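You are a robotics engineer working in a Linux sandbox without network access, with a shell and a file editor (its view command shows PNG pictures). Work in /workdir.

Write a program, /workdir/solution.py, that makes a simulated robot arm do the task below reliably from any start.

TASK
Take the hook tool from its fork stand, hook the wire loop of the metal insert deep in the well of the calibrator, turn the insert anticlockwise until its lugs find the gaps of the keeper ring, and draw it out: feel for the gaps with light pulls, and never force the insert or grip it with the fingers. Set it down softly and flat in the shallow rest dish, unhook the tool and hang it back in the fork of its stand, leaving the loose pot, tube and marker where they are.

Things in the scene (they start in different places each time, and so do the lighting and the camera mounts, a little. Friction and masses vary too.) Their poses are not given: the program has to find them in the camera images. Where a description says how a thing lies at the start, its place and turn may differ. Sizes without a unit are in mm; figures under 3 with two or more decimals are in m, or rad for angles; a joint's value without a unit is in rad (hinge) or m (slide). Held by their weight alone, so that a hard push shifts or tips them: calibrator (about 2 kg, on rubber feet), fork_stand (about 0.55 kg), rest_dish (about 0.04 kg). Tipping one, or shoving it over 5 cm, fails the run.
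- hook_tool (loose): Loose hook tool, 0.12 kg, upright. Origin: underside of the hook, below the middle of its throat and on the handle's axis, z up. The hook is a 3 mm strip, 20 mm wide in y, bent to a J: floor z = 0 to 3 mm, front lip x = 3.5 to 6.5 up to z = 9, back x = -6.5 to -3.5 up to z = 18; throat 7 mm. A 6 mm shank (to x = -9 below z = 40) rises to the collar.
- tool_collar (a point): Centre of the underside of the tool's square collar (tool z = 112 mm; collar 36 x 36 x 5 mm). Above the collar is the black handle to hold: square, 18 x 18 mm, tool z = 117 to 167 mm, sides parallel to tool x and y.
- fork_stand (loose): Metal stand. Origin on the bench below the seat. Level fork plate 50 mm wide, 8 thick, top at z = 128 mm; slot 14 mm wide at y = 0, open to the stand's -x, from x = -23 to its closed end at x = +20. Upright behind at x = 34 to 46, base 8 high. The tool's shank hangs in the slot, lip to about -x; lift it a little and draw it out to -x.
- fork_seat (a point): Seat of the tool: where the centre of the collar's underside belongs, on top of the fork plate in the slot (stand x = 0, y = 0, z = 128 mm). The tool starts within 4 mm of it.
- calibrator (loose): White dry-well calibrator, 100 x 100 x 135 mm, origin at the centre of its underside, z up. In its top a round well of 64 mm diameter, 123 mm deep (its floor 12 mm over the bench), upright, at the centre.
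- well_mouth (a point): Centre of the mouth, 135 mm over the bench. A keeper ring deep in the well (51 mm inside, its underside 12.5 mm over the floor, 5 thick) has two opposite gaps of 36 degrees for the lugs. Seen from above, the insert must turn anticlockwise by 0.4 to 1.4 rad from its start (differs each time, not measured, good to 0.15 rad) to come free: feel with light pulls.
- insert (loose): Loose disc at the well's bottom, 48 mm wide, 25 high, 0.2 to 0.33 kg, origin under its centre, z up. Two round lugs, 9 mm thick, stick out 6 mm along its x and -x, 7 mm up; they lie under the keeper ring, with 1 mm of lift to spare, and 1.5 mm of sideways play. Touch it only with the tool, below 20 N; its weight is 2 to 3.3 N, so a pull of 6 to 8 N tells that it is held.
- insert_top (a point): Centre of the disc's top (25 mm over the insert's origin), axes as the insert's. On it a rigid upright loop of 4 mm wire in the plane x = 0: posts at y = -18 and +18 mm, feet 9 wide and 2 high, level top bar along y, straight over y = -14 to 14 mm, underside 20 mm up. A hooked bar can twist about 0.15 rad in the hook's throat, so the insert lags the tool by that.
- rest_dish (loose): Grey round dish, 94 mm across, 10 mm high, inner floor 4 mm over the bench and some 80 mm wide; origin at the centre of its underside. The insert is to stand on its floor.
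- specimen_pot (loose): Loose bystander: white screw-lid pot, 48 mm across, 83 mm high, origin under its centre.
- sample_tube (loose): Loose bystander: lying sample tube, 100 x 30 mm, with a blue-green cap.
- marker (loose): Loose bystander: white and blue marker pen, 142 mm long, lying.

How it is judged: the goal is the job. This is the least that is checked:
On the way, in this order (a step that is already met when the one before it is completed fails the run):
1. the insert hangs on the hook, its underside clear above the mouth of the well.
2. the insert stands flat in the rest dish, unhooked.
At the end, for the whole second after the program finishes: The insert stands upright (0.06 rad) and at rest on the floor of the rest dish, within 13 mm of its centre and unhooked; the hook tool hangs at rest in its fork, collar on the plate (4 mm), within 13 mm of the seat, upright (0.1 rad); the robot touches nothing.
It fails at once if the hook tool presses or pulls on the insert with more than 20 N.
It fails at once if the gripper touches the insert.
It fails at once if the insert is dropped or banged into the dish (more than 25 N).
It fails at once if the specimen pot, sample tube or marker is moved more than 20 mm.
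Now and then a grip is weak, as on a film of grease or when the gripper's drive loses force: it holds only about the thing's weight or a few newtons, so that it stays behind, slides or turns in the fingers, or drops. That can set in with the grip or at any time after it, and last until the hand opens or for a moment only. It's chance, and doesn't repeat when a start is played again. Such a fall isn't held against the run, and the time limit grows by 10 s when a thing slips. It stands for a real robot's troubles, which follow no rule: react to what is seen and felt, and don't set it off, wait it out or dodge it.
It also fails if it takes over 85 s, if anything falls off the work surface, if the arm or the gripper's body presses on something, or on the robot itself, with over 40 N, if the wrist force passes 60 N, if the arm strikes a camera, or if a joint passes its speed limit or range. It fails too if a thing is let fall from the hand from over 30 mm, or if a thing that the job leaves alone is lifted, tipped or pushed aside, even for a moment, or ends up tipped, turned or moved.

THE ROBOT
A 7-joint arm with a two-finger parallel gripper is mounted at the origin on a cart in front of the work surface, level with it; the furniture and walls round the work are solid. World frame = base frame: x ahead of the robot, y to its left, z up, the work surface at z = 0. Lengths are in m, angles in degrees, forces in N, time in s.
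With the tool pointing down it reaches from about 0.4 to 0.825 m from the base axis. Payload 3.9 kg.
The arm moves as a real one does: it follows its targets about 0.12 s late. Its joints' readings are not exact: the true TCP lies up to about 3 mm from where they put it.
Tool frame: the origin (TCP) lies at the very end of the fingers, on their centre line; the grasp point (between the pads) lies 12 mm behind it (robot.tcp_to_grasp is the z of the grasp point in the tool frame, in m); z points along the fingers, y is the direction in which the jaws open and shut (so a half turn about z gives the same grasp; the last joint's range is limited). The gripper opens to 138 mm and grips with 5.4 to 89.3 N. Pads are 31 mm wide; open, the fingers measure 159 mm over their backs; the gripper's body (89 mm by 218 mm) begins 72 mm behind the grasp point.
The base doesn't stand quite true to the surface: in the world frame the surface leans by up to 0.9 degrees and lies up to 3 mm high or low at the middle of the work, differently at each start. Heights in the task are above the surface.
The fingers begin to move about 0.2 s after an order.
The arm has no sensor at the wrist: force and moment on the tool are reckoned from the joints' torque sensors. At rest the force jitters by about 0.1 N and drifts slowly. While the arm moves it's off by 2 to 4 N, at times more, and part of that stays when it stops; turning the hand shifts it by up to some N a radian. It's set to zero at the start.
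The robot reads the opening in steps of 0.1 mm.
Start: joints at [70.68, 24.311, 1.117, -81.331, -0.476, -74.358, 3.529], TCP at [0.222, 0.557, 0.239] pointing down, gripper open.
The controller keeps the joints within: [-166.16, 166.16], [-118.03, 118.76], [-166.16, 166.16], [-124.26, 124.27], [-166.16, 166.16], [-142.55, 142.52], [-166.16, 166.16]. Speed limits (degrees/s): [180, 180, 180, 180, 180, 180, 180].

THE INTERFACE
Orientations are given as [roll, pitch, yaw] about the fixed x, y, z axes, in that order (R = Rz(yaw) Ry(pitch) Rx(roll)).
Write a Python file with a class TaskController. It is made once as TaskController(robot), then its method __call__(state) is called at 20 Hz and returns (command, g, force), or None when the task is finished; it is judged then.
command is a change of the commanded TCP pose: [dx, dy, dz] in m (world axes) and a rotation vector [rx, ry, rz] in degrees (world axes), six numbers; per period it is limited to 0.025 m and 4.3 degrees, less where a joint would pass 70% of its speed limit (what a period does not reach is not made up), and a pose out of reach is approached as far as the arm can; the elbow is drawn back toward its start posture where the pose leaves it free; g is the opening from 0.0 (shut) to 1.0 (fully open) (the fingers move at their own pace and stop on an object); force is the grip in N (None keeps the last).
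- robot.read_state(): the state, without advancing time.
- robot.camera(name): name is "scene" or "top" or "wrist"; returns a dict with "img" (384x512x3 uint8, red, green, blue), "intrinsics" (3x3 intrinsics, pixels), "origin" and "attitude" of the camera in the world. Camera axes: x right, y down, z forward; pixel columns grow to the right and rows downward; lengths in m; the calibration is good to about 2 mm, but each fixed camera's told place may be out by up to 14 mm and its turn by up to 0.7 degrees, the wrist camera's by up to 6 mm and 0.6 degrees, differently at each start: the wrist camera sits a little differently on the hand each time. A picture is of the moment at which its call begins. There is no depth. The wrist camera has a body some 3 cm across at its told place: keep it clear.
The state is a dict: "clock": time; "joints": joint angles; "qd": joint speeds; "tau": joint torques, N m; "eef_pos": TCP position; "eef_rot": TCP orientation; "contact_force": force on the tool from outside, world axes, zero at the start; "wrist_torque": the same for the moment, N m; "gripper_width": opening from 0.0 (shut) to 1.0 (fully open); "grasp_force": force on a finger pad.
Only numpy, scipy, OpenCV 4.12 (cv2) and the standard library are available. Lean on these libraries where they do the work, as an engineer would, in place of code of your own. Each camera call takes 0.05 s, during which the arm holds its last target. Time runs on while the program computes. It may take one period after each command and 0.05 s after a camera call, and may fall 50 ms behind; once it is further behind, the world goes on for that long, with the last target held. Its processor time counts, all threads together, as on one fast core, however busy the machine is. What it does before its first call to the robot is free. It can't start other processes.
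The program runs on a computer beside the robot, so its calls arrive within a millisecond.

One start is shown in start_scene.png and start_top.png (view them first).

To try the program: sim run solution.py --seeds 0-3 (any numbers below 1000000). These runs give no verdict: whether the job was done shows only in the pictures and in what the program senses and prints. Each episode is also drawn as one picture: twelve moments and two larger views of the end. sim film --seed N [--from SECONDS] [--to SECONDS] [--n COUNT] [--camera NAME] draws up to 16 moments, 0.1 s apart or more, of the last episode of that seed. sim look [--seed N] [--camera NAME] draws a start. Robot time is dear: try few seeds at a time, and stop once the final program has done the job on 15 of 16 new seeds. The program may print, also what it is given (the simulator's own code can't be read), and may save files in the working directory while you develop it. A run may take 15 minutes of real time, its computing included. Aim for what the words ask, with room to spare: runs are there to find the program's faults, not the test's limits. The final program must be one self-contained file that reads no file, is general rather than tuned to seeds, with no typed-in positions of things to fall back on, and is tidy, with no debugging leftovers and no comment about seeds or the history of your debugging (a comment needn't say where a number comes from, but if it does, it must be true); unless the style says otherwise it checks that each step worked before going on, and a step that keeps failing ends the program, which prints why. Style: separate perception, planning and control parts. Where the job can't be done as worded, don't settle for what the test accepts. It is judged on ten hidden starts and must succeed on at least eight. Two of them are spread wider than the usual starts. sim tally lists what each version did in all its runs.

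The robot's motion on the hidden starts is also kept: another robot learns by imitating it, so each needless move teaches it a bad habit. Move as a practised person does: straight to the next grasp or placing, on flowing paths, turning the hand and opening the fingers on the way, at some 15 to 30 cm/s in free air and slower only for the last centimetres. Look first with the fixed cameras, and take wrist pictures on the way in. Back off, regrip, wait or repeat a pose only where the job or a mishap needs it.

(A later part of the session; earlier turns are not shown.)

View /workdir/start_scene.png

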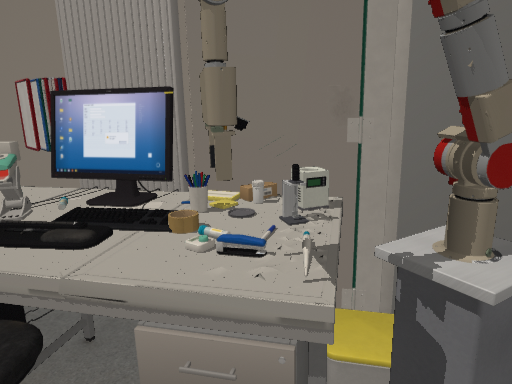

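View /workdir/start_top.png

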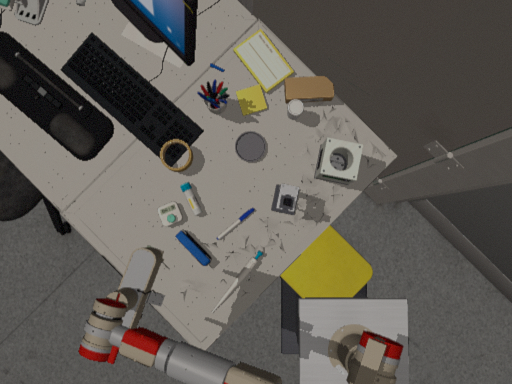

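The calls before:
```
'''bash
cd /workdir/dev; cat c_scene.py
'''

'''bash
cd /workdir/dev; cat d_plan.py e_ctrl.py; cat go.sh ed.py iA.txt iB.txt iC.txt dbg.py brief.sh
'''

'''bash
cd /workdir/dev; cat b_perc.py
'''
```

```text
GRIPPER_BODY = grid([-40, 25.5], [-110, 110], [-101]) * MM  # as it bounds the wrist camera's view


def held_frame(held):
    """Origin and axes of the held tool in the hand's frame."""
    axes = rot_vec([0, held[3], 0]) @ hand_axes(0.0)
    return held[:3] - GRIP_POINT * axes[:, 2], axes


class Scene:
    """Joint Gaussian estimate of the things' poses, the bench's lean and the wrist camera's mount.

    The top picture gives the prior; each wrist picture refines it by fitting outlines to edges.
    """

    THINGS = ("stand", "tool", "well", "insert", "dish")
    SIZES = dict(mount=6,  # the wrist camera's shift and turn on the hand
                 skew=3,  # the hand's turn against the joints' readings
                 age=1,  # of the middle of an exposure
                 shake=2,  # one picture's own aiming error
                 swell=1,  # how far one picture's dark areas spread, in pixels
                 held=4,  # the tool's grip point in the hand's frame, and its swing between the pads
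                 lean=2,  # the bench's slope
                 **dict.fromkeys(THINGS, 4))

    def __init__(self, stand, well, insert, dish):
        ends = np.cumsum(list(self.SIZES.values()))
        self.at = {name: np.arange(end - size, end) for (name, size), end in zip(self.SIZES.items(), ends)}
        self.mean, self.cov = np.zeros(ends[-1]), np.zeros((ends[-1], ends[-1]))
        self.acquired = set()
        self.fits = dict.fromkeys(self.SIZES, 0)
        self.first_view, self.last_place = None, stand[:3]
        self.insert_votes, self.ring_votes = np.zeros((2, len(HALF_TURN)))
        poses = dict(stand=stand, tool=stand + (FORK_TOP - COLLAR) * UP, well=well, insert=insert, dish=dish)
        for name, pose in poses.items():
            self.mean[self.at[name]] = pose
        self._doubt(["mount"], [3 * MM] * 3 + [0.3 * DEG] * 3)
        self._doubt(["skew"], [0.2 * DEG] * 3)
        self.reset("age", 0.004, [0.008])
        self._doubt(poses, [15 * MM, 15 * MM, 3 * MM, 0])
        for group in (["stand", "tool"], ["well", "insert"], ["dish"]):
            self._doubt(group, [3 * MM, 3 * MM, 1 * MM, 0])
        for name in poses:
            play = dict(tool=2.5 * MM, insert=1 * MM).get(name, 0.1 * MM)
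            self._doubt([name], [play, play, 0.1 * MM, 10 * DEG])
        for axis in range(2):
            effect = np.zeros(len(self.mean))
            effect[self.at["lean"][axis]] = 1
            for name, pose in poses.items():
                effect[self.at[name][2]] = (pose - (stand + well + dish) / 3)[axis]
            self.cov += np.outer(effect, effect) * (0.5 * DEG) ** 2

    def __getitem__(self, name):
        return self.mean[self.at[name]]

    @property
    def up(self):
        """The bench's normal."""
        return np.r_[-self["lean"], 1.0]

    def _doubt(self, names, sigmas):
        """Add an error that the named things share."""
        for k, sigma in enumerate(sigmas):
            index = [self.at[name][k] for name in names]
            self.cov[np.ix_(index, index)] += sigma ** 2

    def reset(self, name, value, sigmas):
        index = self.at[name]
        self.mean[index], self.cov[index], self.cov[:, index] = value, 0, 0
        self._doubt([name], sigmas)

    def shift(self, name, change):
        self.mean[self.at[name]] += change

    def realign(self, name, pose):
        """Back at a thing, the joints' readings err as they did when it had this pose."""
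        drift = np.r_[(pose - self[name])[:3], 0.0]
        for thing in self.THINGS:
            self.shift(thing, drift)

    def _frame(self, name, picture, values):
        if name == "mount":
            return picture.hand
        pose, lean = values[self.at[name]], values[self.at["lean"]]
        if name == "held":
            tcp, hand = picture.hand
            origin, axes = held_frame(pose)
            return tcp + hand @ origin, hand @ axes
        return pose[:3], rot_vec([lean[1], -lean[0], 0]) @ rot_z(pose[3])

    def _aim(self, picture, values):
        picture.correct(values[self.at["mount"]] + np.r_[0, 0, 0, values[self.at["shake"]], 0],
                        values[self.at["skew"]], values[self.at["age"]])

    def _placed(self, name, outline, picture, values):
        origin, axes = self._frame(name, picture, values)
        placed = outline @ axes.T
        placed[:, 0] += origin
        return placed

    def _fit(self, name, outline_from, picture, reaches=(3.0, 1.5), least=0.5, noise=0.5, guess=None):
        """Update the estimate from a thing's edges. Returns the share that fits; 0 if under least."""
        involved = "mount", "skew", "age", "shake", "swell", "lean", name
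        index = np.unique(np.concatenate([self.at[key] for key in involved]))
        prior = np.linalg.inv(self.cov[np.ix_(index, index)])
        values = self.mean.copy()
        if guess is not None:
            values[self.at[name]] = guess
        self._aim(picture, values)
        origin, axes = self._frame(name, picture, values)
        outline = outline_from((picture.origin - origin) @ axes)
        if len(outline):
            outline = outline[picture.shows(picture.project(outline[None, :, 0] @ axes.T + origin))[0]]
        if len(outline) < 16:
            return 0.0
        for reach in reaches:
            self._aim(picture, values)
            pixels, normals, found = picture.find_edges(self._placed(name, outline, picture, values), reach)

            def misfit(trial):
                self._aim(picture, trial)
                origin, axes = self._frame(name, picture, trial)
                gaps = picture.project(outline[:, 0] @ axes.T + origin) - pixels
                return np.sum(gaps * normals, axis=1) + trial[self.at["swell"]]

            start = misfit(values)
            slope = np.stack([misfit(values + nudge) - start
                              for nudge in 1e-5 * np.eye(len(values))[index]], axis=1) / 1e-5
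            error = start
            for scale in np.geomspace(reach, 0.5, 5):
                weight = found / (1 + (error / scale) ** 2) ** 2 / noise ** 2
                information = prior + (slope.T * weight) @ slope
                step = -np.linalg.solve(information, slope.T @ (weight * start)
                                        + prior @ (values - self.mean)[index])
                error = start + slope @ step
            values[index] += step
        share = np.mean(found & (np.abs(error) < 0.7))
        good = share > least
        if name != "held": FIT(self, name, picture, pixels, found, error, good, values)  #DEV
        if good:
            gain = self.cov[:, index] @ prior
            self.cov -= gain @ (self.cov[np.ix_(index, index)] - np.linalg.inv(information)) @ gain.T
            self.cov = (self.cov + self.cov.T) / 2
            self.mean += gain @ (values - self.mean)[index]
            self.fits[name] += 1
        self._aim(picture, self.mean)
        return share if good else 0.0

    def admit(self, picture):
        """Correct a wrist picture's pose, and allow for the readings' drift since the last one."""
        drift = 0.3 * MM + 0.005 * np.linalg.norm(picture.hand[0] - self.last_place)
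        self.last_place = picture.hand[0]
        self._doubt(self.THINGS, [drift] * 3)
        self.reset("shake", 0, [(0.05 + 0.5 * np.linalg.norm(picture.twist[:3])) * DEG] * 2)
        self.reset("swell", 0.1, [0.2])
        self._aim(picture, self.mean)
        tcp, hand = picture.hand
        picture.block(GRIPPER_BODY @ hand.T + tcp)

    def mask_hand(self, picture, holding, carrying):
        """Leave the fingers and what hangs from them out of the picture."""
        jaw = picture.opening / MM / 2
        finger = np.r_[grid([-17, 17], [jaw - 1, jaw + 13], [2]), grid([-24, 24], [jaw - 1, jaw + 30], [-85])]
        bodies = [("mount", finger), ("mount", finger * [1, -1, 1])]
        if holding:
            bodies += [("held", grid([-20, 20], [-20, 20], [112, 117])),
                       ("held", grid([-11, 11], [-11, 11], [117, 168])),
                       ("held", grid([-12, 12], [-10, 10], [0, 40]))]
        if carrying:
            bodies.append(("held", arc((0, 0, -20), 29, 12)[:, 0] / MM))
        for name, corners in bodies:
            origin, axes = self._frame(name, picture, self.mean)
            picture.block(corners * MM @ axes.T + origin)

    def see_pads(self, picture):
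        """The finger pads show how the camera sits on the hand."""
        self.reset("shake", 0, [0.02 * DEG] * 2)
        self.reset("swell", 0, [0.15])
        self.first_view = picture
        outline = pad_outline(picture.opening)
        shifts = grid(span(8 * MM, MM), span(8 * MM, MM), span(6 * MM, 2 * MM))
        scores = picture.contrast(outline @ picture.hand[1].T, picture.hand[0] - shifts @ picture.axes.T, 1.2 * MM)
        self.mean[self.at["mount"][:3]] = shifts[scores.argmax()]
        return self._fit("mount", lambda eye: outline, picture, (3.0, 2.0, 1.5))

    def in_view(self, name, height, hand):
        """Whether, with the hand at this pose, the wrist camera sees a thing beyond the fingertips."""
        view = self.first_view
        tcp, axes = view.hand
        offset = (self[name] + height * UP - hand)[:3] @ hand_axes(hand[3])
        (column, row), (_, tips) = view.project(np.array([tcp + axes @ offset, tcp]))
        return 50 < column < view.grey.shape[1] - 50 and 50 < row < tips - 30

    def _shown(self, name, outline_from, picture):
        pose = self[name]
        outline = outline_from((picture.origin - pose[:3]) @ rot_z(pose[3]))
        return picture.share_shown(outline[:, 0] @ rot_z(pose[3]).T + pose[:3])

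    def _acquire(self, name, outline_from, picture, least_shown, turns=(0.0,)):
        """On first sight, search for a thing as far round as its place is in doubt."""
        if name in self.acquired:
            return self._shown(name, outline_from, picture) > 0.4
        if self._shown(name, outline_from, picture) < least_shown:
            return False
        index = self.at[name][:2]
        doubt = self.cov[np.ix_(index, index)]
        reach = max(2 * np.sqrt(doubt.trace()), 15 * MM)
        pose, _ = picture.search(outline_from, self[name], reach, 3 * MM, [0.0], 3.5 * MM)
        pose, score = picture.search(outline_from, pose, 3 * MM, 1 * MM, turns, 2 * MM)
        LOG("acquire", name, round(score, 2))  #DEV
        if score < 0.4:
            return False
        self.mean += self.cov[:, index] @ np.linalg.solve(doubt, pose[:2] - self.mean[index])
        self.mean[self.at[name][3]] = pose[3]
        self.acquired.add(name)
        return True

    def _track(self, name, outline_from, picture, turns=(0.0,), **options):
        """Fit a thing, starting afresh from a nearby pose if that matches clearly better."""
        _, score = picture.search(outline_from, self[name], 0, MM, [0.0], 1.5 * MM)
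        pose, best = picture.search(outline_from, self[name], 7.5 * MM, 1.25 * MM, turns, 1.5 * MM)
        if best > max(score + 0.15, 0.5 * self._shown(name, outline_from, picture)):
            LOG("jump", name, round(score, 2), round(best, 2), (pose - self[name]) / [MM, MM, MM, DEG])  #DEV
            self._doubt(["well", "insert"] if name == "well" else [name], (pose - self[name]) / 2)
            options["guess"] = pose
        return self._fit(name, outline_from, picture, **options)

    def see_tool_in_fork(self, picture):
        if not self._acquire("stand", loaded_stand_outline, picture, 0.85, span(9 * DEG, 3 * DEG)):
            return False
        turns = span((4 if self.fits["tool"] else 28) * DEG, 4 * DEG)
        seen = self._track("tool", tool_outline, picture, turns, reaches=(5.0, 2.5, 1.5))
        self.see_fork(picture)
        return seen

    def see_fork(self, picture):
        if not self.fits["stand"]:
            pose, score = picture.search(plate_outline, self["stand"], 3 * MM, MM, span(6 * DEG, 2 * DEG), MM)
            if score > 0.4:
                self.mean[self.at["stand"]] = pose
        self._fit("stand", plate_outline, picture, least=0.55, noise=0.7)

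    def expect_tool_in_fork(self):
        x, y, _, yaw = self["stand"]
        self.reset("tool", [x, y, self["tool"][2], yaw], [3 * MM, 3 * MM, 1.5 * MM, 10 * DEG])
        self.fits["tool"] = 0

    def take_hold(self, hand, tool_origin):
        """The fingers have closed on the upright tool, which they centre and square."""
        axes = rot_vec(self["skew"]) @ hand_axes(hand[3])
        x, _, z = (tool_origin + GRIP_POINT * self.up - hand[:3]) @ axes
        self.reset("held", [x, 0, z, -self.up @ axes[:, 0]], [MM, MM, MM, DEG])

    def tool_offset(self, height, yaw):
        """From the TCP to the point at this height on the held tool's axis, at this yaw of the hand."""
        origin, axes = held_frame(self["held"])
        return rot_vec(self["skew"]) @ hand_axes(yaw) @ (origin + height * axes[:, 2])

    def see_grip(self, picture, fresh):
        """Check, or on a fresh grip refine, how the tool sits in the fingers. True if it has slipped."""
        def refined(start, sigmas):
            kept = self.mean.copy(), self.cov.copy()
            self.reset("mount", self["mount"], [1e-6] * 6)
            self.reset("shake", 0, [1e-6] * 2)
            self.reset("held", start, sigmas)
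            share = self._fit("held", lambda eye: HELD_EDGES, picture, (3.0, 1.5), least=0.2)
            held = self["held"]
            self.mean, self.cov = kept
            return held, share

        def moved():
            return np.any(np.abs(held - before) > [2 * MM, 2 * MM, (2.5 if fresh else 1.5) * MM, 2.5 * DEG])

        before = self["held"]
        held, share = refined(before, [0.4 * MM, 0.5 * MM, 0.8 * MM, 0.2 * DEG] if fresh
                              else [0.03 * MM, 0.2 * MM, 2 * MM, 0.03 * DEG])
        LOG("grip", round(share, 2), held / [MM, MM, MM, DEG])  #DEV
        if share < 0.7 or moved():
            # A plain slide is much the likeliest; other movements must fit better to be believed.
            for *ranges, least in ((0, 36 * MM, 0, 0.55), (8 * MM, 0, 0, 0.7), (0, 36 * MM, 16 * DEG, 0.88)):
                other, other_share = refined(self._search_grip(picture, *ranges), [MM, 0.3 * MM, 2 * MM, 0.6 * DEG])
                LOG("  far", round(other_share, 2), other / [MM, MM, MM, DEG])  #DEV
                if other_share > max(share + (0.08 if moved() else 0.2), least):
                    held, share = other, other_share
        slipped = share > 0.55 and moved()
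        if slipped or (fresh and share > 0.55):
            self.mean[self.at["held"]] = held
        return slipped

    def _search_grip(self, picture, shift, slide, swing):
        """Where, within these ranges, the tool has got to between the pads."""
        held, (tcp, hand) = self["held"], picture.hand
        places = held[:3] + grid(span(shift, MM), [0.0], span(slide, 1.5 * MM))
        places = places[places[:, 2] >= min(-20 * MM, held[2])]  # the collar stops it at the fingertips
        best = held, -1.0
        for angle in held[3] + span(swing, 2 * DEG):
            origin, axes = held_frame(np.r_[0, 0, 0, angle])
            scores = picture.contrast(HELD_EDGES @ (hand @ axes).T, tcp + (places + origin) @ hand.T, 0.7 * MM)
            if scores.max() > best[1]:
                best = np.r_[places[scores.argmax()], angle], scores.max()
        return best[0]

    def see_dish(self, picture):
        if self._acquire("dish", lambda eye: DISH_EDGE, picture, 0.6):
            self._track("dish", lambda eye: DISH_RIM, picture, least=0.4, noise=1.2)

    def see_calibrator(self, picture):
        return (self._acquire("well", calibrator_outline, picture, 0.6, span(4 * DEG, 1 * DEG))
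                and self._track("well", lambda eye: SCREWS, picture))

    def see_insert(self, picture):
        """Vote on the insert's turn, then fit its holes and the feet of its loop."""
        origin, axes = self._frame("insert", picture, self.mean)
        axes = axes @ rot_z(-self["insert"][3])
        eye, mouth = (picture.origin - origin) @ axes, WELL_MOUTH - WELL_FLOOR
        if through_mouth(DISC_EDGE, eye, mouth).mean() < 0.4:
            return
        places = origin + grid(span(MM, MM), span(MM, MM), [0.0])
        for k, turn in enumerate(HALF_TURN):
            marks = INSERT_MARKS @ rot_z(turn).T
            seen = through_mouth(marks, eye, mouth)
            self.insert_votes[k] += picture.contrast(marks[seen] @ axes.T, places, 1.5 * MM).max() * seen.mean()
        best = HALF_TURN[self.insert_votes.argmax()]
        LOG("votes", round(best / DEG), self.insert_votes.max().round(2), self.insert_votes[np.abs(wrap(HALF_TURN - best, np.pi)) > 25 * DEG].max().round(2))  #DEV
        if not self.fits["insert"] or abs(wrap(best - self["insert"][3], np.pi)) > 8 * DEG:
            if self.insert_votes.max() < 0.4:
                return
            self.mean[self.at["insert"][3]] = best
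            self._doubt(["insert"], [MM, MM, 0, 10 * DEG])
            self.fits["insert"] = 0
        self._fit("insert", sunk_insert_outline, picture, (2.0, 1.25))

    def see_ring(self, picture):
        """Note round the well where the dull keeper ring stands out from the wall, and where not."""
        origin, axes = self._frame("well", picture, self.mean)
        axes = axes @ rot_z(-self["well"][3])
        seen = through_mouth(WELL_WALL, (picture.origin - origin) @ axes, WELL_MOUTH)
        points = WELL_WALL[:, 0] + np.multiply.outer([-2.2 * MM, 2.2 * MM], WELL_WALL[:, 2])
        pixels = picture.project(points @ axes.T + origin)
        ring, wall = cv2.remap(picture.colour, pixels.astype(np.float32), None, cv2.INTER_LINEAR) + 3.0
        ratio = np.log(ring / wall)
        sign = np.maximum(-ratio[:, 0] / 0.25, (ratio[:, 2] - ratio[:, 0]) / 0.15 * (ratio[:, 0] < 0.25))
        self.ring_votes += ((2 * sign.clip(0, 1) - 1) * seen * picture.shows(pixels).all(axis=0)).reshape(2, -1).sum(axis=0)

    def forget_insert(self):
        """The insert may have been moved in the well."""
        self.insert_votes[:] = 0
        self.fits["insert"] = 0

    def gap_evidence(self, yaws):
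        """How much the pictures speak for the ring's gaps lying at each of these yaws."""
        off_centre = np.abs(wrap(HALF_TURN - yaws[:, None], np.pi))
        return -np.clip((20 * DEG - off_centre) / (4 * DEG), 0, 1) @ np.tanh(self.ring_votes)


def find_free_insert(picture, pose, reach):
    """The pose of the insert, out of the well, near the given one; None if it is not there."""
    pose, score = picture.search(lambda eye: INSERT_MARKS, pose, reach, MM, span(16 * DEG, 4 * DEG), 1.5 * MM)
    shown = picture.share_shown(INSERT_MARKS[:, 0] @ rot_z(pose[3]).T + pose[:3])
    LOG("free insert", round(score, 2), round(shown, 2), pose[:3] / MM)  #DEV
    return pose if score > 0.5 * max(shown, 0.3) else None
```

```text
# ======================================================================================
# Planning
# ======================================================================================
GRIP_DEPTH = 124 * MM  # tool height at which the fingers end
WRIST_RANGE = 155 * DEG  # of the last joint, with a margin
TWIST_LAG = 0.15  # of the insert behind the hook
GAP_TURNS = np.arange(0.25, 1.55, 1 * DEG)  # turns at which the insert may come free
HOOK_ASIDE = 15 * MM  # the hook passes the bar this far beside it ...
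HOOK_UNDER = DISC_TOP + 6 * MM  # ... and at this height over the insert's underside
FORK_FRONT = 44 * MM  # this far before the seat the hook clears the fork plate
CRUISE = WELL_MOUTH + 25 * MM  # what hangs from the hand travels at this height


def workable_yaw(place, yaw, preferred, room=0.0):
    """Of this yaw and its half turns, the nearest to preferred that leaves room to turn anticlockwise."""
    yaws = wrap(yaw, np.pi) + np.pi * np.arange(-1, 2)
    last_joint = np.arctan2(place[1], place[0]) - yaws
    yaws = yaws[(last_joint <= WRIST_RANGE) & (last_joint - room >= -WRIST_RANGE)]
    return yaws[np.abs(yaws - preferred).argmin()]


def yaw_clear_of_walls(place, preferred, walls):
    """The yaw nearest to preferred at which the gripper's body and camera keep off the walls."""
    near = (walls - place[:2])[np.linalg.norm(walls - place[:2], axis=1) < 0.2]
    if not len(near):
        return preferred

    def merit(yaw):
        x, y = (near @ hand_axes(yaw)[:2, :2]).T / MM
        body = np.hypot(x, np.maximum(np.abs(y) - 65, 0)) - 45
        camera = np.hypot(x - 76, y - 16) - 25
        return min(body.min(), camera.min(), 25) - 5 * abs(yaw - preferred)

    yaws = preferred + span(80 * DEG, 5 * DEG)
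    return max(yaws[np.abs(np.arctan2(place[1], place[0]) - yaws) <= WRIST_RANGE], key=merit)


class Planner:
    """Hand goals for the present estimate of the scene.

    The jaws close along the tool's x: they then centre the hook's narrow throat, and the wrist
    camera sees it from the side.
    """

    def __init__(self, scene, walls):
        self.scene, self.walls = scene, walls
        self.lip_turn = 0.0  # from the hand's yaw to the way the hook's lip points

    def grasp(self, preferred):
        tool = self.scene["tool"]
        return np.r_[tool[:3] + GRIP_DEPTH * self.scene.up, preferred + wrap(tool[3] + np.pi / 2 - preferred, np.pi)]

    def grasp_yaw(self):
        """The way round to take the tool that needs the least turning on the way to the well."""
        well, stand = self.scene["well"], self.scene["stand"]
        return workable_yaw(stand, stand[3] + np.pi / 2, self.hooking_yaw(np.arctan2(well[1], well[0]) - 50 * DEG))

    def note_grasp(self, yaw):
        self.lip_turn = np.copysign(np.pi / 2, wrap(self.scene["stand"][3] + np.pi - yaw))

    def hooking_yaw(self, preferred):
        insert = self.scene["insert"]
        return workable_yaw(insert, insert[3] + np.pi / 2, preferred, GAP_TURNS[-1] + TWIST_LAG)

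    def hanging_yaw(self):
        stand = self.scene["stand"]
        bearing = np.arctan2(stand[1], stand[0])
        return bearing + np.clip(wrap(stand[3] + np.pi - self.lip_turn - bearing), -WRIST_RANGE, WRIST_RANGE)

    def dish_yaw(self, yaw):
        """Part of the way from this yaw to that for hanging up the tool, as far as walls allow."""
        return yaw_clear_of_walls(self.scene["dish"], (yaw + self.hanging_yaw()) / 2, self.walls)

    def hook_at(self, name, height, yaw, aside=0.0):
        """The hook's underside at a height over a thing's origin, drawn back from its lip by aside."""
        place = self.scene[name][:3] + rot_z(yaw + self.lip_turn) @ [-aside, 0, height]
        place[:2] -= self.scene["lean"] * BAR_UNDERSIDE
        return np.r_[place - self.scene.tool_offset(0.0, yaw), yaw]

    def collar_at(self, before, above, yaw):
        """The collar before and above the fork's seat."""
        stand = self.scene["stand"]
        place = stand[:3] + rot_z(stand[3]) @ [-before, 0, FORK_TOP + above]
        place[:2] -= self.scene["lean"] * FORK_TOP
        return np.r_[place - self.scene.tool_offset(COLLAR, yaw), yaw]

    def next_turn(self, start_yaw, tried):
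        """The insert's turn for the next pull: the least of the likeliest that are not yet tried."""
        merit = self.scene.gap_evidence(start_yaw + GAP_TURNS)
        for turn in tried:
            merit[np.abs(GAP_TURNS - turn) < 0.13] = -np.inf
        if not np.isfinite(merit.max()):
            raise StepFailed("the insert is held at every turn")
        likely = GAP_TURNS[merit > merit.max() - 1]
        LOG("likely", likely[[0, -1]], merit.max().round(1))  #DEV
        return likely[likely < likely[0] + 0.17].mean()


# ======================================================================================
# Control
# ======================================================================================
# The arm's geometry and servo behaviour, fitted to its own readings.
START_JOINTS = np.array([70.68, 24.311, 1.117, -81.331, -0.476, -74.358, 3.529]) * DEG
JOINT_AXES = np.array([[0, 0, 1], [0, 1, 0], [0, 0, 1], [0, -1, 0], [0, 0, 1], [0, -1, 0], [0, 0, 1]])
LINKS = np.array([[0, 0, 233.9], [0, 65.6, 0], [0, 0, 501.9], [0, -57.0, 0],
                  [0, 0, 406.2], [0, -41.4, 0], [0, 0, 342.8]]) * MM
ELBOW_PULL = 0.0245 * np.array([0, 1, 1, 1, 1, 1, 0])  # toward the start posture, per period
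STICTION = np.array([0, 0.22, 0.12, 0.25, 0.07, 0.07, 0]) * DEG  # target lead that nearly frees a joint
SERVO_SETTLING = 0.22  # time in which the servo takes over such a lead, ...
SERVO_CALM = 11 * DEG  # ... which it does only while all joints are slower than this
SERVO_LAGS = np.array([0.075, 0.09, 0.115, 0.18])  # the hand is at the mean of its targets this long ago
TRIM_RATE = 3.0  # per second, at which the tracking error is fed back in faster motion


def kinematics(joints):
    """TCP position, hand axes and Jacobian."""
    frame, axes, links = np.eye(3), [], []
    for axis, link, angle in zip(JOINT_AXES, LINKS, joints):
        frame = frame @ rot_vec(axis * angle)
        axes.append(frame @ axis)
        links.append(frame @ link)
    levers = np.cumsum(links[::-1], axis=0)[::-1]
    return levers[0], frame @ rot_z(np.pi), np.r_[np.cross(axes, levers).T, np.transpose(axes)]


def hand_twist(state):
    return kinematics(np.radians(state["joints"]))[2] @ np.radians(state["qd"])


class Arm:
    """Plays smooth, overlapping moves, and leads each joint through its stiction when it reverses."""

    def __init__(self):
        self.joints = START_JOINTS.copy()
        self.sent = kinematics(self.joints)[:2]
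        self.pose = np.r_[self.sent[0], np.arctan2(self.sent[1][1, 0], self.sent[1][0, 0])]
        self.steps = np.zeros((0, 4))
        self.heading = np.zeros(7)
        self.lead = np.zeros(7)
        self.trail = deque([np.r_[-PERIOD, self.pose]], maxlen=24)
        self.measured, self.error = self.pose, np.zeros(6)

    @property
    def goal(self):
        return self.pose + self.steps.sum(axis=0)

    @property
    def time_left(self):
        return len(self.steps) * PERIOD

    def move(self, goal, speed, ramp=0.4, blend=0.0, turn_rate=80 * DEG):
        """Add a move from the present goal to a new one, begun blend seconds before the others end."""
        change = goal - self.goal
        cruise = max(np.linalg.norm(change[:3]) / speed, abs(change[3]) / turn_rate, ramp)
        count = int(np.ceil((cruise + ramp) / PERIOD))
        profile = tukey(count + 1, 2 * ramp / (cruise + ramp))[1:-1]
        first = max(0, len(self.steps) - round(blend / PERIOD))
        end = first + len(profile)
        self.steps = np.pad(self.steps, ((0, max(0, end - len(self.steps))), (0, 0)))
        self.steps[first:end] += np.outer(profile / profile.sum(), change)

    def steer(self, goal):
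        """Bend the moves under way toward a corrected goal."""
        self.move(goal, 0.06, ramp=0.25, blend=self.time_left, turn_rate=50 * DEG)

    def brake(self):
        """Come to rest along the path."""
        steps = self.steps[:5]
        self.steps = steps * np.linspace(0.85, 0.1, 5)[:len(steps), None]

    def recoil(self):
        """Drop all moves and ask for the place where the hand is, which relieves a contact."""
        self.steps = np.r_[(self.measured - self.pose)[:3], 0.0][None]

    def sense(self, state):
        """Note the hand's pose and how far that is from where the lagging servo should have it."""
        position, axes = np.array(state["eef_pos"]), rot_rpy(state["eef_rot"])
        self.measured = np.r_[position, self.pose[3] + wrap(np.arctan2(axes[1, 0], axes[0, 0]) - self.pose[3])]
        times, *courses = np.transpose(self.trail)
        due = np.array([np.interp(state["clock"] - SERVO_LAGS, times, course).mean() for course in courses])
        self.error = self._gap((position, axes), (due[:3], hand_axes(due[3])))

    def command(self, clock):
        """Advance by one period and return the change of the commanded TCP pose."""
        self.trail.append(np.r_[clock + 1e-3, self.pose])
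        if len(self.steps):
            self.pose, self.steps = self.pose + self.steps[0], self.steps[1:]
        self.trail.append(np.r_[clock + PERIOD - 1e-3, self.pose])
        wanted = self.pose[:3], hand_axes(self.pose[3])
        before = self.joints
        for pull in (ELBOW_PULL, 0):
            *reached, jacobian = kinematics(self.joints)
            drawn = pull * (START_JOINTS - self.joints)
            inverse = np.linalg.pinv(jacobian)
            self.joints = self.joints + drawn + inverse @ (self._gap(reached, wanted) - jacobian @ drawn)
        motion = self.joints - before
        heading = np.clip(self.heading + np.clip(motion / (0.015 * DEG), -1, 1), -1, 1)
        if np.abs(motion).max() < SERVO_CALM * PERIOD:
            self.lead *= np.exp(-PERIOD / SERVO_SETTLING)
        else:
            self.lead += TRIM_RATE * PERIOD * inverse @ self.error
            self.lead = np.clip(self.lead, -3 * STICTION, 3 * STICTION)
        self.lead += STICTION * (heading - self.heading)
        self.heading = heading
        change = self._gap(self.sent, wanted) + jacobian @ self.lead
        change /= max(1, np.linalg.norm(change[:3]) / (24 * MM), np.linalg.norm(change[3:]) / (4.25 * DEG),
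                      np.abs(inverse @ change).max() / (5.8 * DEG))
        self.sent = self.sent[0] + change[:3], rot_vec(change[3:]) @ self.sent[1]
        return np.r_[change[:3], change[3:] / DEG]

    @staticmethod
    def _gap(start, end):
        return np.r_[end[0] - start[0], Rotation.from_matrix(end[1] @ start[1].T).as_rotvec()]


class ForceSense:
    """Changes of the force on the tool; its readings are too biased to be used as they are."""

    def __init__(self):
        self.recent = deque([np.zeros(3)], maxlen=16)
        self.zero = 0.0

    def sense(self, state):
        self.recent.append(np.array(state["contact_force"]))

    def tare(self, limit=np.inf):
        self.zero += np.clip(np.mean(np.array(self.recent)[-5:, 2]) - self.zero, -limit, limit)

    @property
    def push(self):
        """Upward force on the tool since the last tare; a pull is negative."""
        return self.recent[-1][2] - self.zero

    @property
    def mean_push(self):
        return np.mean(self.recent, axis=0)[2] - self.zero

    @property
    def knock(self):
        """Sideways force that has come on within the last half second or so."""
        return np.linalg.norm((self.recent[-1] - np.median(np.array(self.recent)[:10], axis=0))[:2])


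#!/bin/bash
cd /workdir; cat dev/[a-f]_*.py dev/dbg.py $2 > dev/try.py
sim run dev/try.py --seeds $1 | tee data/out.txt | grep -v -e KEY -e 'printed:'
awk '/^seed [0-9]+:/{s=$2;sub(":","",s)} /KEY/{print "mv data/run_"$2".pkl data/s"s".pkl"}' data/out.txt | sh
class F:
    def __init__(s,n): s.n='/workdir/dev/%s.py'%n; s.s=open(s.n).read()
    def rep(s,a,b):
        assert a in s.s,a; s.s=s.s.replace(a,b); s.save()
    def sub(s,a,b,new):
        i=s.s.index(a);j=s.s.index(b,i) if b else len(s.s);s.s=s.s[:i]+new+s.s[j:]; s.save()
    def save(s): open(s.n,'w').write(s.s)

_T2=TaskController
class TaskController(_T2):
    todo=[('reach_well', 0.6), ('enter_well', 1.0), ('free_insert', 0.8), ('set_down', 0.8)]; weak=False; mode=''; done=False
    def __call__(s,st):
        m=[x for x in _D['marks'] if x[1] not in ('held','free')]
        if s.todo and m and m[-1][1]==s.todo[0][0] and st['clock']-m[-1][0]>s.todo[0][1]: s.weak=True; s.todo=s.todo[1:]
        if st['gripper_width']*138>21: s.weak=False
        if s.weak: st=dict(st,grasp_force=5.)
        if s.scene and s.mode=='blind': s.scene.see_ring=lambda p:None
        if s.mode=='blind' and m and m[-1][1]=='hook_insert' and not s.done:
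            s.done=True; s.scene.shift('insert',np.r_[rot_z(s.arm.goal[3]+s.plan.lip_turn)@[-.005,0,0],0])
        r=super().__call__(st)
        return r and (r[0],r[1],5.4 if s.weak else r[2])

_T2=TaskController
class TaskController(_T2):
    todo=[('hook_insert', 1.6), ('draw_out', 1.4), ('unhook', 0.3), ('return_tool', 0.6)]; weak=False; mode=''; done=False
    def __call__(s,st):
        m=[x for x in _D['marks'] if x[1] not in ('held','free')]
        if s.todo and m and m[-1][1]==s.todo[0][0] and st['clock']-m[-1][0]>s.todo[0][1]: s.weak=True; s.todo=s.todo[1:]
        if st['gripper_width']*138>21: s.weak=False
        if s.weak: st=dict(st,grasp_force=5.)
        if s.scene and s.mode=='blind': s.scene.see_ring=lambda p:None
        if s.mode=='blind' and m and m[-1][1]=='hook_insert' and not s.done:
            s.done=True; s.scene.shift('insert',np.r_[rot_z(s.arm.goal[3]+s.plan.lip_turn)@[-.005,0,0],0])
        r=super().__call__(st)
        return r and (r[0],r[1],5.4 if s.weak else r[2])

_T2=TaskController
class TaskController(_T2):
    todo=[]; weak=False; mode='blind'; done=False
    def __call__(s,st):
        m=[x for x in _D['marks'] if x[1] not in ('held','free')]
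        if s.todo and m and m[-1][1]==s.todo[0][0] and st['clock']-m[-1][0]>s.todo[0][1]: s.weak=True; s.todo=s.todo[1:]
        if st['gripper_width']*138>21: s.weak=False
        if s.weak: st=dict(st,grasp_force=5.)
        if s.scene and s.mode=='blind': s.scene.see_ring=lambda p:None
        if s.mode=='blind' and m and m[-1][1]=='hook_insert' and not s.done:
            s.done=True; s.scene.shift('insert',np.r_[rot_z(s.arm.goal[3]+s.plan.lip_turn)@[-.005,0,0],0])
        r=super().__call__(st)
        return r and (r[0],r[1],5.4 if s.weak else r[2])


import pickle as _pk, time as _tm
_D = dict(log=[], pics=[], marks=[], fits=[], text=[], t=0.0)
def LOG(*a):
    with np.printoptions(precision=2, suppress=True, linewidth=200):
        _D['text'].append('%.2f ' % _D['t'] + ' '.join(map(str, a)))
def MARK(m, *a):
    _D['marks'].append((_D['t'], m)); LOG('##', m, *a)
def FIT(s, name, pic, px, found, err, good, v):
    ok = found & (np.abs(err) < .7); p = v[s.at[name]]
    LOG('  fit', name, good, len(px), '%.2f' % ok.mean(), p[:3] * 1e3, p[3:] / DEG, v[s.at['swell']], v[s.at['shake']] / DEG)
    _D['fits'].append((len(_D['pics']) - 1, name, px, ok, good))
class _R:
    def __init__(s, r): s.r = r
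    def read_state(s): return s.r.read_state()
    def camera(s, n):
        st = s.r.read_state(); c = s.r.camera(n); _D['pics'].append(dict(c, state=st, name=n)); return c
_TC = TaskController
class TaskController(_TC):
    def __init__(s, r): super().__init__(_R(r))
    def __call__(s, st):
        _D['t'] = st['clock']
        try: r = super().__call__(st)
        except Exception:
            import traceback; print(traceback.format_exc()); r = None
        _D['log'].append(('', s.arm.pose.copy(), st))
        if r is None:
            k = '%.5f' % _D['pics'][0]['origin'][0]; print('KEY', k)
            _pk.dump(_D, open('/workdir/data/run_%s.pkl' % k, 'wb'))
        return r
cd /workdir; python3 dev/txt.py $@ | grep -e ==== -e '## held' -e '## free ' -e SETB -e far -e 'free insert' -e 'off seat' | awk '/====/{printf "\n"} {printf "%s | ", $0}' | sed 's/## //g; s/  */ /g'; echo; python3 dev/sum.py $@ | paste -s
```

```text
# ======================================================================================
# Perception
# ======================================================================================
# An outline is an array [edge point, 3, 3] that holds for each point its position, the
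# edge's direction and the direction to the edge's brighter side. Outlines are given in mm.

def line(start, end, bright, count):
    start, end = np.array(start, float), np.array(end, float)
    points = start + (end - start) * ((np.arange(count) + 0.5) / count)[:, None]
    along = (end - start) / np.linalg.norm(end - start)
    return np.stack(np.broadcast_arrays(points * MM, along, np.array(bright, float)), axis=1)


def arc(centre, radius, count, start=0.0, end=360.0, bright_outside=True):
    angle = (start + (end - start) * (np.arange(count) + 0.5) / count) * DEG
    out = np.c_[np.cos(angle), np.sin(angle), np.zeros(count)]
    return np.stack([(centre + radius * out) * MM, np.cross([0, 0, 1], out),
                     out if bright_outside else -out], axis=1)


def repeated(times, *parts):
    """The parts, repeated at even turns about z."""
    return np.concatenate([part @ rot_z(2 * np.pi * k / times).T
                           for k in range(times) for part in parts])


def behind_box(outline, eye, low, high):
    """Which points of the outline a box (corners in mm) hides from the eye."""
    points = outline[:, 0]
    ray = eye - points + 1e-9
    a, b = (np.array(low) * MM - points) / ray, (np.array(high) * MM - points) / ray
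    return np.maximum(np.minimum(a, b).max(axis=1), 0) < np.maximum(a, b).min(axis=1)


def faces_eye(outline, eye):
    return np.sum((eye - outline[:, 0]) * outline[:, 2], axis=1) > 0


def through_mouth(outline, eye, mouth_height):
    """Which points of an outline in the well are seen through the mouth."""
    points = outline[:, 0]
    share = (mouth_height - points[:, 2:]) / (eye[2] - points[:, 2:])
    return np.linalg.norm((points + share * (eye - points))[:, :2], axis=1) < 30.5 * MM


COLLAR_EDGES = repeated(4, line((18, -16, 117), (18, 16, 117), (1, 0, 0), 10))
HANDLE_FOOT = repeated(4, line((8.7, -6, 117), (8.7, 6, 117), (1, 0, 0), 6))
HANDLE_TOP = repeated(4, line((9, -6, 165.2), (9, 6, 165.2), (1, 0, 0), 8))
# What shows of the tool between the closed fingers, with the camera on its +x side.
HELD_EDGES = np.concatenate([line((18, -16, 112.3), (18, 16, 112.3), (1, 0, 0), 12),
                             line((12, 18, 117), (17, 18, 117), (0, 1, 0), 8),
                             line((12, -18, 117), (17, -18, 117), (0, -1, 0), 8),
                             line((8.7, -6, 117), (8.7, 6, 117), (1, 0, 0), 8),
                             line((-9, -6, 165.2), (-9, 6, 165.2), (-1, 0, 0), 10)])
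PLATE_EDGES = np.concatenate([line((-22, 25, 128), (45, 25, 128), (0, -1, 0), 14),
                              line((-22, -25, 128), (45, -25, 128), (0, 1, 0), 14),
                              line((46, -24, 128), (46, 24, 128), (-1, 0, 0), 12),
                              line((-23, 9, 128), (-23, 24, 128), (1, 0, 0), 4),
                              line((-23, -9, 128), (-23, -24, 128), (1, 0, 0), 4)])
BASE_EDGES = np.concatenate([line((-25, 35, 7), (51, 35, 7), (0, 1, 0), 10),
                             line((-25, -35, 7), (51, -35, 7), (0, -1, 0), 10),
                             line((53, -33, 7), (53, 33, 7), (1, 0, 0), 9),
                             line((-27, -33, 7), (-27, 33, 7), (-1, 0, 0), 9)])
SCREWS = repeated(4, arc((42, 42, 135.3), 3, 12))
MOUTH_EDGE = arc((0, 0, 135), 32.5, 32)
CASE_EDGES = repeated(4, line((50, -46, 135), (50, 46, 135), (-1, 0, 0), 8))
WELL_WALL = arc((0, 0, 29.5), 32, 90, -92, 268)
INSERT_MARKS = repeated(2, arc((14, 0, 25), 3.2, 14), arc((0, 18, 26.5), 4.5, 5, -40, 40),
                        arc((0, 18, 26.5), 4.5, 5, 140, 220))
DISC_EDGE = arc((0, 0, 25), 24, 32, bright_outside=False)
DISH_EDGE = arc((0, 0, 10), 46.8, 48)
DISH_RIM = np.concatenate([DISH_EDGE[::2], arc((0, 0, 10), 43.3, 60)])
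HALF_TURN = np.arange(-90, 90, 4) * DEG


def tool_outline(eye):
    collar = COLLAR_EDGES[~behind_box(COLLAR_EDGES, eye, (-10.5, -10.5, 117), (10.5, 10.5, 168))]
    collar[faces_eye(collar, eye), 0, 2] = COLLAR + 0.3 * MM
    return np.concatenate([collar, HANDLE_FOOT[faces_eye(HANDLE_FOOT, eye)],
                           HANDLE_TOP[~faces_eye(HANDLE_TOP, eye)]])


def plate_outline(eye):
    return PLATE_EDGES[~behind_box(PLATE_EDGES, eye, (-13, -13, 133), (13, 13, 184))]


def loaded_stand_outline(eye):
    """The stand with the tool in its seat, for telling it from other things."""
    lift = np.array([0, 0, FORK_TOP - COLLAR])
    tool = tool_outline(eye - lift)
    tool[:, 0] += lift
    hidden = (behind_box(BASE_EDGES, eye, (-25, -27, 120), (48, 27, 128))
              | behind_box(BASE_EDGES, eye, (34, -25, 8), (46, 25, 128)))
    return np.concatenate([tool, plate_outline(eye)[::2], BASE_EDGES[~hidden]])


def calibrator_outline(eye):
    return np.concatenate([SCREWS[::2], MOUTH_EDGE, CASE_EDGES])


def sunk_insert_outline(eye):
    return INSERT_MARKS[through_mouth(INSERT_MARKS, eye, WELL_MOUTH - WELL_FLOOR)]


def pad_outline(opening):
    """The black finger pads, in the hand's frame, as averaged over many wrist pictures."""
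    parts = []
    for side, near, face, far, root in ((1, 13.7, -0.7, -12.7, -47.9), (-1, 15.0, 0.0, -13.4, -50.5)):
        face, back = side * (opening / MM / 2 + face), side * (opening / MM / 2 + 3)
        parts += [line((near, back, -46), (near, back, -4), (0, side, 0), 14),
                  line((-12, face, -2), (12, face, -2), (0, 0, 1), 14),
                  line((far, face, -28), (far, face, -4), (-1, 0, 0), 8),
                  line((1, back, root), (12, back, root), (0, 0, -1), 12)]
    return np.concatenate(parts)


def grid(*axes):
    return np.stack(np.meshgrid(*axes, indexing="ij"), axis=-1).reshape(-1, len(axes))


def span(reach, step):
    return np.arange(-round(reach / step), round(reach / step) + 1) * step


class Picture:
    """A camera image with the camera's pose, and the hand's pose and velocity at that moment."""

    def __init__(self, shot, state, twist):
        self.colour = shot["img"]
        self.grey = cv2.cvtColor(self.colour.astype(np.float32), cv2.COLOR_RGB2GRAY)
        self.intrinsics = np.array(shot["intrinsics"])
        self.origin, self.axes = np.array(shot["origin"]), rot_rpy(shot["attitude"])
        self.hand = np.array(state["eef_pos"]), rot_rpy(state["eef_rot"])
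        self.told = self.origin, self.axes, *self.hand
        self.twist = twist
        self.opening = state["gripper_width"] * FULL_OPENING
        self.clear = np.zeros(self.grey.shape, np.uint8)
        self.clear[4:-4, 4:-4] = 1

    def correct(self, mount, skew, age):
        """Shift and turn the told camera in its own axes, turn the whole hand, and go back in time."""
        origin, axes, tcp, hand = self.told
        turn = rot_vec(skew - age * self.twist[3:])
        self.hand = tcp - age * self.twist[:3], turn @ hand
        self.origin = self.hand[0] + turn @ (origin + axes @ mount[:3] - tcp)
        self.axes = turn @ axes @ rot_vec(mount[3:])

    def project(self, points):
        rays = (points - self.origin) @ (self.axes @ self.intrinsics.T)
        return rays[..., :2] / np.maximum(rays[..., 2:], 1e-3)

    def block(self, corners):
        """Leave out what lies behind a convex body."""
        cv2.fillConvexPoly(self.clear, cv2.convexHull(self.project(corners).round().astype(np.int32)), 0)

    def brightness(self, pixels):
        return cv2.remap(self.grey, pixels.astype(np.float32), None, cv2.INTER_LINEAR)

    def shows(self, pixels):
        return cv2.remap(self.clear, pixels.astype(np.float32), None, cv2.INTER_NEAREST) > 0

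    def share_shown(self, points):
        return self.shows(self.project(points)[None]).mean()

    def contrast(self, outline, places, width):
        """How well the outline, moved to each of the places, parts dark from bright: -1 to 1."""
        scores = []
        for chunk in np.array_split(places, 1 + len(places) // 2000):
            pixels = [self.project(chunk[:, None] + (outline[:, 0] + side * width * outline[:, 2]))
                      for side in (-1, 1)]
            dark, bright = map(self.brightness, pixels)
            step = np.tanh(8 * (bright - dark) / (bright + dark + 10))
            scores.append(np.mean(step * (self.shows(pixels[0]) & self.shows(pixels[1])), axis=1))
        return np.concatenate(scores)

    def search(self, outline_from, pose, reach, step, turns, width):
        """The best-matching pose on a grid round the given one, and its score."""
        places = pose[:3] + grid(span(reach, step), span(reach, step), [0.0])
        best = pose, -1.0
        for yaw in pose[3] + np.asarray(turns):
            axes = rot_z(yaw)
            outline = outline_from((self.origin - pose[:3]) @ axes) @ axes.T
            scores = self.contrast(outline, places, width)
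            if scores.max() > best[1]:
                best = np.r_[places[scores.argmax()], yaw], scores.max()
        return best

    def find_edges(self, outline, reach):
        """Look across each edge point, to reach pixels: (pixel found, normal, whether found)."""
        pixels = self.project(outline[:, 0])
        along, bright = (self.project(outline[:, 0] + MM * outline[:, k]) - pixels for k in (1, 2))
        normals = along[:, ::-1] * [1, -1] / np.linalg.norm(along, axis=1, keepdims=True)
        normals *= np.sign(np.sum(normals * bright, axis=1, keepdims=True))
        offsets = span(reach + 1.25, 0.25)
        profile = self.brightness(pixels[:, None] + offsets[:, None] * normals[:, None])
        rise = profile[:, 8:] - profile[:, :-8]
        strength = (rise / (profile[:, 8:] + profile[:, :-8] + 10))[:, 1:-1]
        offsets = offsets[5:-5]
        peak = (rise[:, 1:-1] >= rise[:, :-2]) & (rise[:, 1:-1] > rise[:, 2:]) & (strength > 0.04)
        merit = peak * np.sqrt(np.abs(strength)) * np.exp(-0.5 * (offsets / reach) ** 2)
        found = pixels + offsets[merit.argmax(axis=1), None] * normals
        return found, normals, peak.any(axis=1) & self.shows(found[None])[0]


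def survey(top):
    """Rough poses of the stand, the calibrator, the insert and the dish in the top picture."""
    cells = grid(np.arange(0.0, 0.88, 4 * MM), np.arange(-0.88, 0.88, 4 * MM), [0.0])
    cells = cells[np.abs(np.linalg.norm(cells, axis=1) - 0.6) < 0.28]

    def best_match(name, cue, outline_from, turns, plausible=lambda pose: True):
        scores, matches = top.contrast(cue, cells, 4 * MM), []
        for _ in range(8):
            place = cells[scores.argmax()]
            scores[np.linalg.norm(cells - place, axis=1) < 30 * MM] = -1
            matches.append(top.search(outline_from, np.r_[place, 0.0], 6 * MM, 2 * MM, turns, 3 * MM))
        matches = [match for match in matches if match[1] > 0.45 and plausible(match[0])]
        if not matches:
            raise StepFailed(f"the top camera does not show the {name}")
        LOG(name, np.round(sorted([m[1] for m in matches])[::-1][:2], 2))  #DEV
        return max(matches, key=lambda match: match[1])[0]

    def could_be_dish(pose):
        u, v = top.project(pose[:3] + 0.93 * DISH_EDGE[:, 0]).round().astype(int).T
        rim = top.colour[v.clip(0, top.grey.shape[0] - 1), u.clip(0, top.grey.shape[1] - 1)]
        grey = np.median(cv2.cvtColor(rim[None], cv2.COLOR_RGB2HSV)[0, :, 1]) < 85
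        return grey and all(np.linalg.norm((pose - other)[:2]) > 70 * MM for other in (stand, well))

    stand = best_match("fork stand", arc((0, 0, 133), 19, 16), loaded_stand_outline,
                       np.arange(-180, 180, 10) * DEG)
    well = best_match("calibrator", MOUTH_EDGE[::2], calibrator_outline, np.arange(-45, 45, 4) * DEG)
    insert, _ = top.search(sunk_insert_outline, well + WELL_FLOOR * UP, 3 * MM, MM, HALF_TURN, 2.5 * MM)
    insert[:2] = well[:2]
    dish = best_match("rest dish", DISH_EDGE[::2], lambda eye: DISH_EDGE, [0.0], could_be_dish)
    return stand, well, insert, dish


def bench_edges(top):
    """Points where the bright bench ends at a large dark area: a wall may stand there."""
    _, dark = cv2.threshold(cv2.medianBlur(top.grey.astype(np.uint8), 5), 0, 1,
                            cv2.THRESH_BINARY_INV | cv2.THRESH_OTSU)
    dark = cv2.morphologyEx(dark, cv2.MORPH_OPEN, cv2.getStructuringElement(cv2.MORPH_ELLIPSE, (61, 61)))
    rows, columns = np.nonzero(dark - cv2.erode(dark, None))
    rays = np.c_[columns, rows, np.ones(len(rows))] @ (top.axes @ np.linalg.inv(top.intrinsics)).T
    return (top.origin - rays * top.origin[2] / rays[:, 2:])[:, :2]
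```

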